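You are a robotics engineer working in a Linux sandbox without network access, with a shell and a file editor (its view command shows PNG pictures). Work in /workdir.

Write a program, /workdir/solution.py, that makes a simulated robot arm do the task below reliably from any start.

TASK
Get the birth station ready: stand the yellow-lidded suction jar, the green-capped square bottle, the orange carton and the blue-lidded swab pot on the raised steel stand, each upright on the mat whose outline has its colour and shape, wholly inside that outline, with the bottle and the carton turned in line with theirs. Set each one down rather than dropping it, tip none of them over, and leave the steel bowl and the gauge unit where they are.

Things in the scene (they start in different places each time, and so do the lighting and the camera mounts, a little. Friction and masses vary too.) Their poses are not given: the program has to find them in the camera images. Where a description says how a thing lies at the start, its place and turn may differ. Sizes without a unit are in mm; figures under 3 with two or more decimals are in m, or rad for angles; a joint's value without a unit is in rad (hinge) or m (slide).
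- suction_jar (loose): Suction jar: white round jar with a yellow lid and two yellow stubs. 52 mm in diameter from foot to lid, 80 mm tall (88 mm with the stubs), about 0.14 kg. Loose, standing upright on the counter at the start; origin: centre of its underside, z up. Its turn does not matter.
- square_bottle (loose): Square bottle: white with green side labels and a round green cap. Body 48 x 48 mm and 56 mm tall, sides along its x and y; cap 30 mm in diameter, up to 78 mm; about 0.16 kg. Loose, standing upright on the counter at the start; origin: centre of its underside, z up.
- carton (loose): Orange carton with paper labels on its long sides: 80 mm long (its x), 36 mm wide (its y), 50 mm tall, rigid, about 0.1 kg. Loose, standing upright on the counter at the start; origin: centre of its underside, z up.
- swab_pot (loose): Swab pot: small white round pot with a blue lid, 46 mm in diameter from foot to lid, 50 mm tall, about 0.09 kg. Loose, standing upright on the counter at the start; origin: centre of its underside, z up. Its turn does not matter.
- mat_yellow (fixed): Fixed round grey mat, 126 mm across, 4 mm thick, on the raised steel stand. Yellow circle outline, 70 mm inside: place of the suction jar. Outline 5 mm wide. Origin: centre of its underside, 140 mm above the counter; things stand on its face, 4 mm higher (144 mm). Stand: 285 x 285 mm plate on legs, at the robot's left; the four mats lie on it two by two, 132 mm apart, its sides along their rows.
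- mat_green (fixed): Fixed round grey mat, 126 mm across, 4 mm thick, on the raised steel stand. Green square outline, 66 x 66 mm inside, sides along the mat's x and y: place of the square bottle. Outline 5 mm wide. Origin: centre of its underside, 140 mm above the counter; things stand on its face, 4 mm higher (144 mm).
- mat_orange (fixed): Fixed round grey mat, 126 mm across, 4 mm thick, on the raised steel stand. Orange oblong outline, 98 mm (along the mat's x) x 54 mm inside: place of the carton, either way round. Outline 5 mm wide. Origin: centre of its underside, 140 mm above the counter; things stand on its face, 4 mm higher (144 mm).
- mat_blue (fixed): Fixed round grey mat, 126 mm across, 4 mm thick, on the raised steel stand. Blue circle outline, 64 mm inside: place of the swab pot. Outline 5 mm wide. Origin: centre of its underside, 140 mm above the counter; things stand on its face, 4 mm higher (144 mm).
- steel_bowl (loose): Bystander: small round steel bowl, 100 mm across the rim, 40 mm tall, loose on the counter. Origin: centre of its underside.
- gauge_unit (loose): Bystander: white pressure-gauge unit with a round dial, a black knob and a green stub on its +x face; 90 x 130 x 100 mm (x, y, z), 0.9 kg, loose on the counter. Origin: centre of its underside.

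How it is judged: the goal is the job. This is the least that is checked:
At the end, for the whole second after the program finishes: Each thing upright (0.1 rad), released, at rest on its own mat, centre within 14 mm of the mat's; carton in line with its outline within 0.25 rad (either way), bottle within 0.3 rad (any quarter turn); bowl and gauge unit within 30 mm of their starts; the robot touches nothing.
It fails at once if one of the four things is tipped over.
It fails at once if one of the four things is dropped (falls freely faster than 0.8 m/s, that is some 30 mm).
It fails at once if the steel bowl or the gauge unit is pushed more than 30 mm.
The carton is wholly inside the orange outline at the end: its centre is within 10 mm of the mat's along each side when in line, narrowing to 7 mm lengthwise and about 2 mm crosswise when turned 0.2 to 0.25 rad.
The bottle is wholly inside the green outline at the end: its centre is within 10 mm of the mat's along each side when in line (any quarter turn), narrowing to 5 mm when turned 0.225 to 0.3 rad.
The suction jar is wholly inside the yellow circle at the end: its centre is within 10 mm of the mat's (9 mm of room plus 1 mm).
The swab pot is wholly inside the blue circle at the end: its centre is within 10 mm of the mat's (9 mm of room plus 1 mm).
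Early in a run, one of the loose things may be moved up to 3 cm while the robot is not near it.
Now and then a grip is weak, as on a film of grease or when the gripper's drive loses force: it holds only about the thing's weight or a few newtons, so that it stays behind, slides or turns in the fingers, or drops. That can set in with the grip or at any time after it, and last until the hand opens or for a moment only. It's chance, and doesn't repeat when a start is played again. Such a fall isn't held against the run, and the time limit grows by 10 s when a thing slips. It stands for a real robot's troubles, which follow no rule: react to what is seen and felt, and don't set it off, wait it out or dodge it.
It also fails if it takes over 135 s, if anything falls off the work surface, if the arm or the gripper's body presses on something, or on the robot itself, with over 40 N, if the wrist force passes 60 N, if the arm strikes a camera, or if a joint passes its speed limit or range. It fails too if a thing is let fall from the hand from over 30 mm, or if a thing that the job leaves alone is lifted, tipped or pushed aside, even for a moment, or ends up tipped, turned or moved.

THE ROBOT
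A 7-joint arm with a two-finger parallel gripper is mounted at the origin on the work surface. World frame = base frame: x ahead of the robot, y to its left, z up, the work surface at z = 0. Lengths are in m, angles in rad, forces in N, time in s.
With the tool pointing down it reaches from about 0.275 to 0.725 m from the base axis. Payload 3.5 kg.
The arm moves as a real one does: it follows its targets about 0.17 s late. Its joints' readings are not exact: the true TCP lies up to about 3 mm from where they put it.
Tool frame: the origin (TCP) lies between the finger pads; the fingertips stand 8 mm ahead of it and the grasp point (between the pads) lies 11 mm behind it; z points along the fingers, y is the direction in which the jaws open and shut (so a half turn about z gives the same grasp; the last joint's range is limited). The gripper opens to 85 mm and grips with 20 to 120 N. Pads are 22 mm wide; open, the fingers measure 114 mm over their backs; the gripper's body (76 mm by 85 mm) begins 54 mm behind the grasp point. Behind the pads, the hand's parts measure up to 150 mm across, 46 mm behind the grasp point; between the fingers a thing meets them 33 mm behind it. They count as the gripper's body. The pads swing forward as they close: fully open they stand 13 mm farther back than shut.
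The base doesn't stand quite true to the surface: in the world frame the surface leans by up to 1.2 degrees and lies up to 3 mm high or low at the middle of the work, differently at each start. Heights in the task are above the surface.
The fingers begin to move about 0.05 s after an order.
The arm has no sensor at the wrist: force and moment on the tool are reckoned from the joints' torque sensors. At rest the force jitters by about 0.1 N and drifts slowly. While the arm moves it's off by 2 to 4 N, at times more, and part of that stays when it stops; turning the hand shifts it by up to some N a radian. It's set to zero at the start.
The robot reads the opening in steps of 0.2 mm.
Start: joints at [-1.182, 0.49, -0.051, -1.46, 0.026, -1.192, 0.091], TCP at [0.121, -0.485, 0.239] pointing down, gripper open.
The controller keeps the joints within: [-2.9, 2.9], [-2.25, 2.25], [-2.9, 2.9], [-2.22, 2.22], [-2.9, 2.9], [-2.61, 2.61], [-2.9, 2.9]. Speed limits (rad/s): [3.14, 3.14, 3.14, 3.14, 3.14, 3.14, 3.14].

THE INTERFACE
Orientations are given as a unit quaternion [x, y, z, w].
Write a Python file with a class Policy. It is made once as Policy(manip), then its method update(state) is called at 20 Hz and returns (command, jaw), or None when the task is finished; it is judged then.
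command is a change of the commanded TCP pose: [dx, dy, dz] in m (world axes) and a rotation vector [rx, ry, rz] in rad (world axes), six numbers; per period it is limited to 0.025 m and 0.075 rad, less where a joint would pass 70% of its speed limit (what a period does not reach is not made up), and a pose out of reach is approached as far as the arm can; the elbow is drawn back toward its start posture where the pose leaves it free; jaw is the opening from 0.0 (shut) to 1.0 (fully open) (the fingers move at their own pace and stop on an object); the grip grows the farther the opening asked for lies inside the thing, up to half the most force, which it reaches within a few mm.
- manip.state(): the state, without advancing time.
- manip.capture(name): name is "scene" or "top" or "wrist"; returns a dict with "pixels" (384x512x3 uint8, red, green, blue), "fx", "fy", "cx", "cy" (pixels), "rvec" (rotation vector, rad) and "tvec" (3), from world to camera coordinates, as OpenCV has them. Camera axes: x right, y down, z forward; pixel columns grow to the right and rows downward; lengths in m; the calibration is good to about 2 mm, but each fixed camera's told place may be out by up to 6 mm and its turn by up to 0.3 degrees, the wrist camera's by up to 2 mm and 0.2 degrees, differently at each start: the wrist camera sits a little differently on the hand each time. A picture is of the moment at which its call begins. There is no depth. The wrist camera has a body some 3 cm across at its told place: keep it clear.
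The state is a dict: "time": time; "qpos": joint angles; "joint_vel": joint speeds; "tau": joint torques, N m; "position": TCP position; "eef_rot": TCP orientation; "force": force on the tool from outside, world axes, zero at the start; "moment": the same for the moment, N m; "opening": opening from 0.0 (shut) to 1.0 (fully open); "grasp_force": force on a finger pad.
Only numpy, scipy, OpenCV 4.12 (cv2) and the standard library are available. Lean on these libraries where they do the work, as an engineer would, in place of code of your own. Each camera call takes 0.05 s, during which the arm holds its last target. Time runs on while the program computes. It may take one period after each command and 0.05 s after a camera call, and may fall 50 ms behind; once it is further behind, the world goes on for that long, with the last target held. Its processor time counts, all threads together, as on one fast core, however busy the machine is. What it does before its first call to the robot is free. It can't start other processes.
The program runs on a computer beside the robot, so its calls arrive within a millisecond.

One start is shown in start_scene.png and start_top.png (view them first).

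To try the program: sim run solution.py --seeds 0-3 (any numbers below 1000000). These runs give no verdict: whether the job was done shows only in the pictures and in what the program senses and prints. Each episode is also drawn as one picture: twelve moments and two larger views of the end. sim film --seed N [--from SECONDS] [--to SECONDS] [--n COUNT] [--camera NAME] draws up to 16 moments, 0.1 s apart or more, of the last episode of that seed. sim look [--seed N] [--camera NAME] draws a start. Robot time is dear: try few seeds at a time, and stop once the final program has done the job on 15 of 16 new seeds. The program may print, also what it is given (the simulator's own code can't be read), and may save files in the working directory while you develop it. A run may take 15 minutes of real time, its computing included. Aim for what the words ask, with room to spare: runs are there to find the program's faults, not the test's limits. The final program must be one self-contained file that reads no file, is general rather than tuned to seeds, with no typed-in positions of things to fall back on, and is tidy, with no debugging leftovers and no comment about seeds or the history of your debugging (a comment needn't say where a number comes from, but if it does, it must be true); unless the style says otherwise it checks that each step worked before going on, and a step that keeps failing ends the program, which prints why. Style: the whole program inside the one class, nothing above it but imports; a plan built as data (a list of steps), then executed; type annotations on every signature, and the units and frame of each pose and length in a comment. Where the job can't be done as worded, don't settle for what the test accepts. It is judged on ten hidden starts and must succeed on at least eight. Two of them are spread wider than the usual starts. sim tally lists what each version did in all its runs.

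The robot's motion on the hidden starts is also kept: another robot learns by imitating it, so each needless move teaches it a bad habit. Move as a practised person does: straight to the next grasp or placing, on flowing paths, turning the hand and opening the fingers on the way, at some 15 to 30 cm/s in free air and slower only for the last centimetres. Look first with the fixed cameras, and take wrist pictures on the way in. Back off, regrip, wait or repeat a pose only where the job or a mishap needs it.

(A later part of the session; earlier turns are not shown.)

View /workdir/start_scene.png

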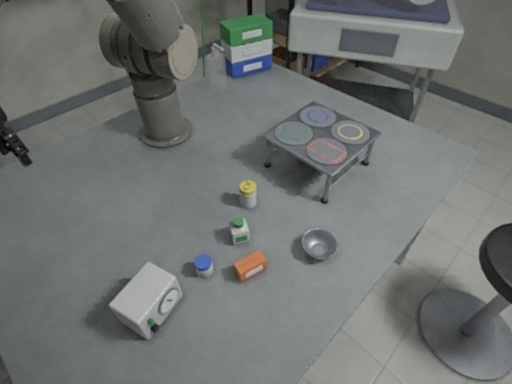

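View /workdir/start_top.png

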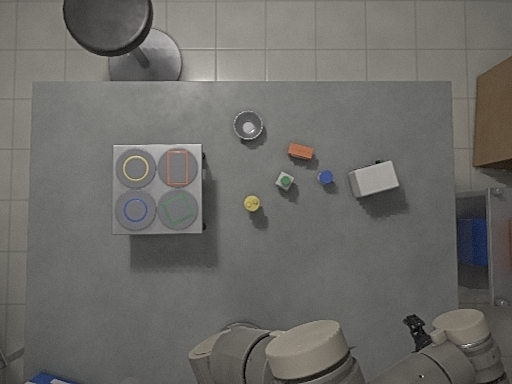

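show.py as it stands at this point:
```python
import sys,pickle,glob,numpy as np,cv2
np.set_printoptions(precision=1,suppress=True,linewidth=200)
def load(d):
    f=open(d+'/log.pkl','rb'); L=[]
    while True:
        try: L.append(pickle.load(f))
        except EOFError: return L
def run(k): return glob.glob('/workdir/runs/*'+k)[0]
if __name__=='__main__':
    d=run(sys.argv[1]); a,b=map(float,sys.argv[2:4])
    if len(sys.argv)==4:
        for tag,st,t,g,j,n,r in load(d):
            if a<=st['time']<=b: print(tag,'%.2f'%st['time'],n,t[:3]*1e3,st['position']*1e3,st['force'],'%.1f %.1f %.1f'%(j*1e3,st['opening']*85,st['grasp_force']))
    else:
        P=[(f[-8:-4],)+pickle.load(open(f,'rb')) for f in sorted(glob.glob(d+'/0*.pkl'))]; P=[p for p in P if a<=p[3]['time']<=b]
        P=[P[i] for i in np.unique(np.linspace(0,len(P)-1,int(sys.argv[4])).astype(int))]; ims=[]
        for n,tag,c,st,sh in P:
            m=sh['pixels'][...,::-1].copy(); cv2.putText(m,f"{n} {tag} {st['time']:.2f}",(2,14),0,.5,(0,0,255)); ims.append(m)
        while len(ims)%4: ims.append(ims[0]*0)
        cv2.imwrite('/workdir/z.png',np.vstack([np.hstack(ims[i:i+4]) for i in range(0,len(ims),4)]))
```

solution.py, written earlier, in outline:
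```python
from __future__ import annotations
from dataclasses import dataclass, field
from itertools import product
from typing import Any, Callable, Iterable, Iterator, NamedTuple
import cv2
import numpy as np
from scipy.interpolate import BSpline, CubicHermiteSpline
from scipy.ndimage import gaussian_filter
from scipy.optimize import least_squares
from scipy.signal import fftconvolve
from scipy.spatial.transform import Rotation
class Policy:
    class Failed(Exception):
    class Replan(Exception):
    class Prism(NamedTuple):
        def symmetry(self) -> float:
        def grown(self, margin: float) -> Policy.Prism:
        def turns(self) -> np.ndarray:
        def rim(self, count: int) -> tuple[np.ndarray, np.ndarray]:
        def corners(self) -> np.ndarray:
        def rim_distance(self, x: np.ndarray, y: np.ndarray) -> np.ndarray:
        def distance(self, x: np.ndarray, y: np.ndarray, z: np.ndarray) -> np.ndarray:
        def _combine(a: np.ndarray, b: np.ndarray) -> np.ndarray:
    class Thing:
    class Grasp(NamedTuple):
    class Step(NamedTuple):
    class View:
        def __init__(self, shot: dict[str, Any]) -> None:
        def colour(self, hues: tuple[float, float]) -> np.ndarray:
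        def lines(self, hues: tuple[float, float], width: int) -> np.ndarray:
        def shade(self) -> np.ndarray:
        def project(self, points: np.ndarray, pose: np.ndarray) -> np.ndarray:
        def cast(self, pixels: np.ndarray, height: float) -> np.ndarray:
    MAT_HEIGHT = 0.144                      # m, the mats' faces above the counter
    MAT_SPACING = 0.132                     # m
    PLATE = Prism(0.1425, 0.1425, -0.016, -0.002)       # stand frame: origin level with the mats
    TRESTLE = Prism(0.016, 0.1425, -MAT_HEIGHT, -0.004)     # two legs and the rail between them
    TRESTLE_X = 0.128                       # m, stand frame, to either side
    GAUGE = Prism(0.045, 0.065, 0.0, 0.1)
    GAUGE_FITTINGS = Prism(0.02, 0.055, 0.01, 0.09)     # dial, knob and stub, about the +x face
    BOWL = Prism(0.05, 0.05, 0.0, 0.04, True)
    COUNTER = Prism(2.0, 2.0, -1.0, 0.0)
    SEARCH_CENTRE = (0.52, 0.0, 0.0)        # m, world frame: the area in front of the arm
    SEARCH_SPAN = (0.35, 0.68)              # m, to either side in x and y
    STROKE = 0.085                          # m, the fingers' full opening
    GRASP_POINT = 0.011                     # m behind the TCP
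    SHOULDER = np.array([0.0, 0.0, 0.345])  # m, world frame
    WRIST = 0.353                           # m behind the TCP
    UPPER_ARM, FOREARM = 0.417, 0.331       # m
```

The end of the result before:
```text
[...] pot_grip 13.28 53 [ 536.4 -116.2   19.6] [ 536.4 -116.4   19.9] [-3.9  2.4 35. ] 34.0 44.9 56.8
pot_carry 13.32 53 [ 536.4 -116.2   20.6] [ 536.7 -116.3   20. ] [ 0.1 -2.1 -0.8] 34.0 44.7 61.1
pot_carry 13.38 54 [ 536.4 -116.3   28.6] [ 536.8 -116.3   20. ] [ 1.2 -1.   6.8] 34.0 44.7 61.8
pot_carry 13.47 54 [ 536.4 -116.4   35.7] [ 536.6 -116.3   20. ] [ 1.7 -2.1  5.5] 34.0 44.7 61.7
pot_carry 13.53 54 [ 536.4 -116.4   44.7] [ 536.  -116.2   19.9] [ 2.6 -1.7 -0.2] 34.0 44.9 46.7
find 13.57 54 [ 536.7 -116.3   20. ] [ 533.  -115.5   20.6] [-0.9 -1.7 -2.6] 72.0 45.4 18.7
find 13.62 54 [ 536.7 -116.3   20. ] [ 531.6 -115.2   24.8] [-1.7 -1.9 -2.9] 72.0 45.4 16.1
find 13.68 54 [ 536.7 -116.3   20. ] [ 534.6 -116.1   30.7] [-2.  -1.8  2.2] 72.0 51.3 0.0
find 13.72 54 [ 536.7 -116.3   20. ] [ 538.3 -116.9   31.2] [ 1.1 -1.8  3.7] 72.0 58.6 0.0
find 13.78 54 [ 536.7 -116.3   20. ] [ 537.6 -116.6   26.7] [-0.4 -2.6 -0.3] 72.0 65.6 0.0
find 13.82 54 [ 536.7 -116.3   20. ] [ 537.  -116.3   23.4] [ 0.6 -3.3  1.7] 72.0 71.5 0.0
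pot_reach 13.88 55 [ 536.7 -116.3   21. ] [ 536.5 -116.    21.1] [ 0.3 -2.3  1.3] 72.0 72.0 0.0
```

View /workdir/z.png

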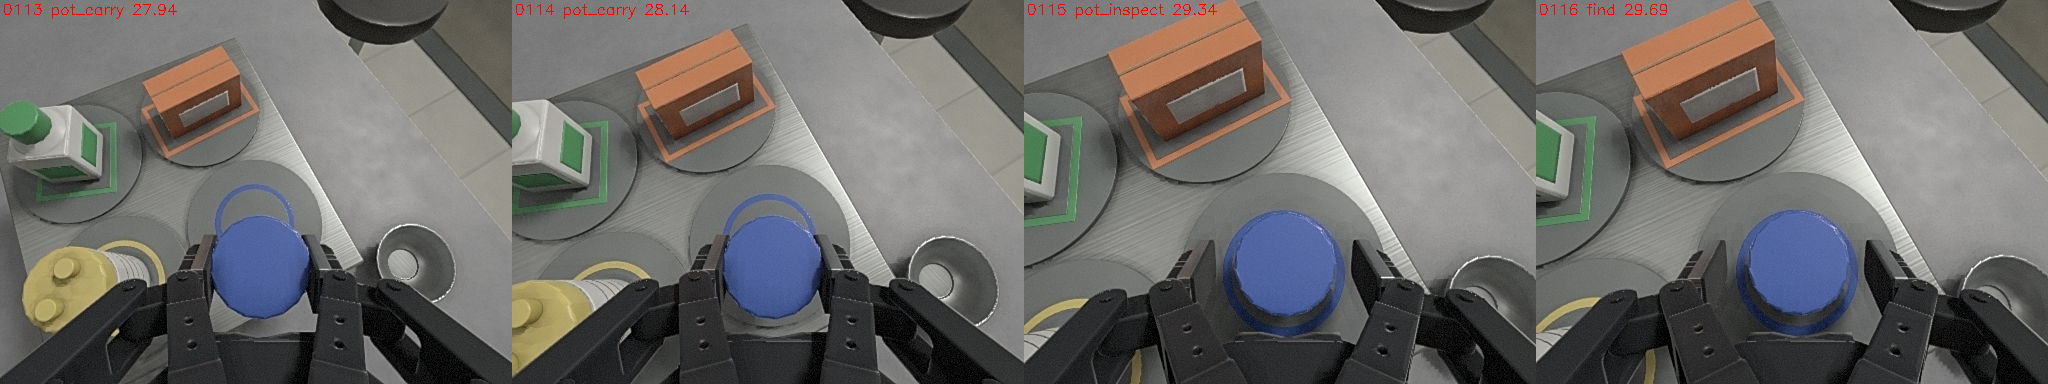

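```bash
cd /workdir; cat > t8.py <<'E'
from show import *
from solution import Policy
from scipy.optimize import least_squares
from scipy.spatial.transform import Rotation as Ro
import collections
R=collections.defaultdict(list)
for d in sorted(glob.glob('runs/*')):
  P=[pickle.load(open(f,'rb')) for f in sorted(glob.glob(d+'/0*.pkl'))]; L=load(d); p=Policy(None)
  for t in p.things:
    k=t.name.split()[-1]; G=[l for l in L if l[0]==k+'_grip']
    if not G or abs(G[0][3][4:]).max()>.01: continue
    g=G[0][3]; T=G[0][1]['time']; pose=p._pose((g[0],g[1],g[2]+.011-t.grip_height),g[3]); S=[]; t.mat[2,3]=-5;t.mat[0,3]=5
    for tag,c,st,sh in P:
        if c=='wrist' and T-1.8<st['time']<T+.11 and tag.startswith(k):
            v=p.View(sh); e=p._mark_edge(v,t,pose,.03)
            if e is not None: S.append((v,e))
    if len(S)<5: continue
    def res(x):
        m=t.mark; sh=Policy.Prism(m.half_x+x[4]/1e3,m.half_y+x[4]/1e3,m.bottom+x[5]/1e3,m.top,m.round); tr=p._pose(pose[:3,3]+x[:3]/1e3,g[3]+x[3]/100); o=[]
        for v,px in S:
            pts=v.project(sh.corners(),tr); hull=pts[cv2.convexHull(pts.astype(np.float32),returnPoints=False)[:,0]]
            n=(np.roll(hull,-1,0)-hull)[:,::-1]*(1,-1); n/=np.linalg.norm(n,axis=1,keepdims=True)
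            o.append((px@n.T-(hull*n).sum(1)).max(1)-x[6])
        return np.r_[np.concatenate(o),x[3]*.01]
    r=least_squares(res,np.zeros(7),loss='cauchy',f_scale=.7); R[k].append(r.x[[2,4,5,6]])
np.set_printoptions(precision=2)
for k,v in R.items(): print(k,len(v),'dz,dr,dbottom,bleed',np.median(v,0),np.std(v,0))
E
OMP_NUM_THREADS=1 python3 t8.py
```

```text
jar 8 dz,dr,dbottom,bleed [-0.63 -0.65  2.06  0.61] [0.58 0.57 1.21 0.89]
bottle 6 dz,dr,dbottom,bleed [-0.61 -0.98  1.6   0.14] [0.57 1.14 2.49 1.55]
carton 4 dz,dr,dbottom,bleed [-1.11 -0.08 -0.81  0.19] [3.1  1.07 5.56 0.77]
pot 6 dz,dr,dbottom,bleed [-0.72 -0.89  2.17  0.79] [0.22 0.45 0.56 0.57]
```

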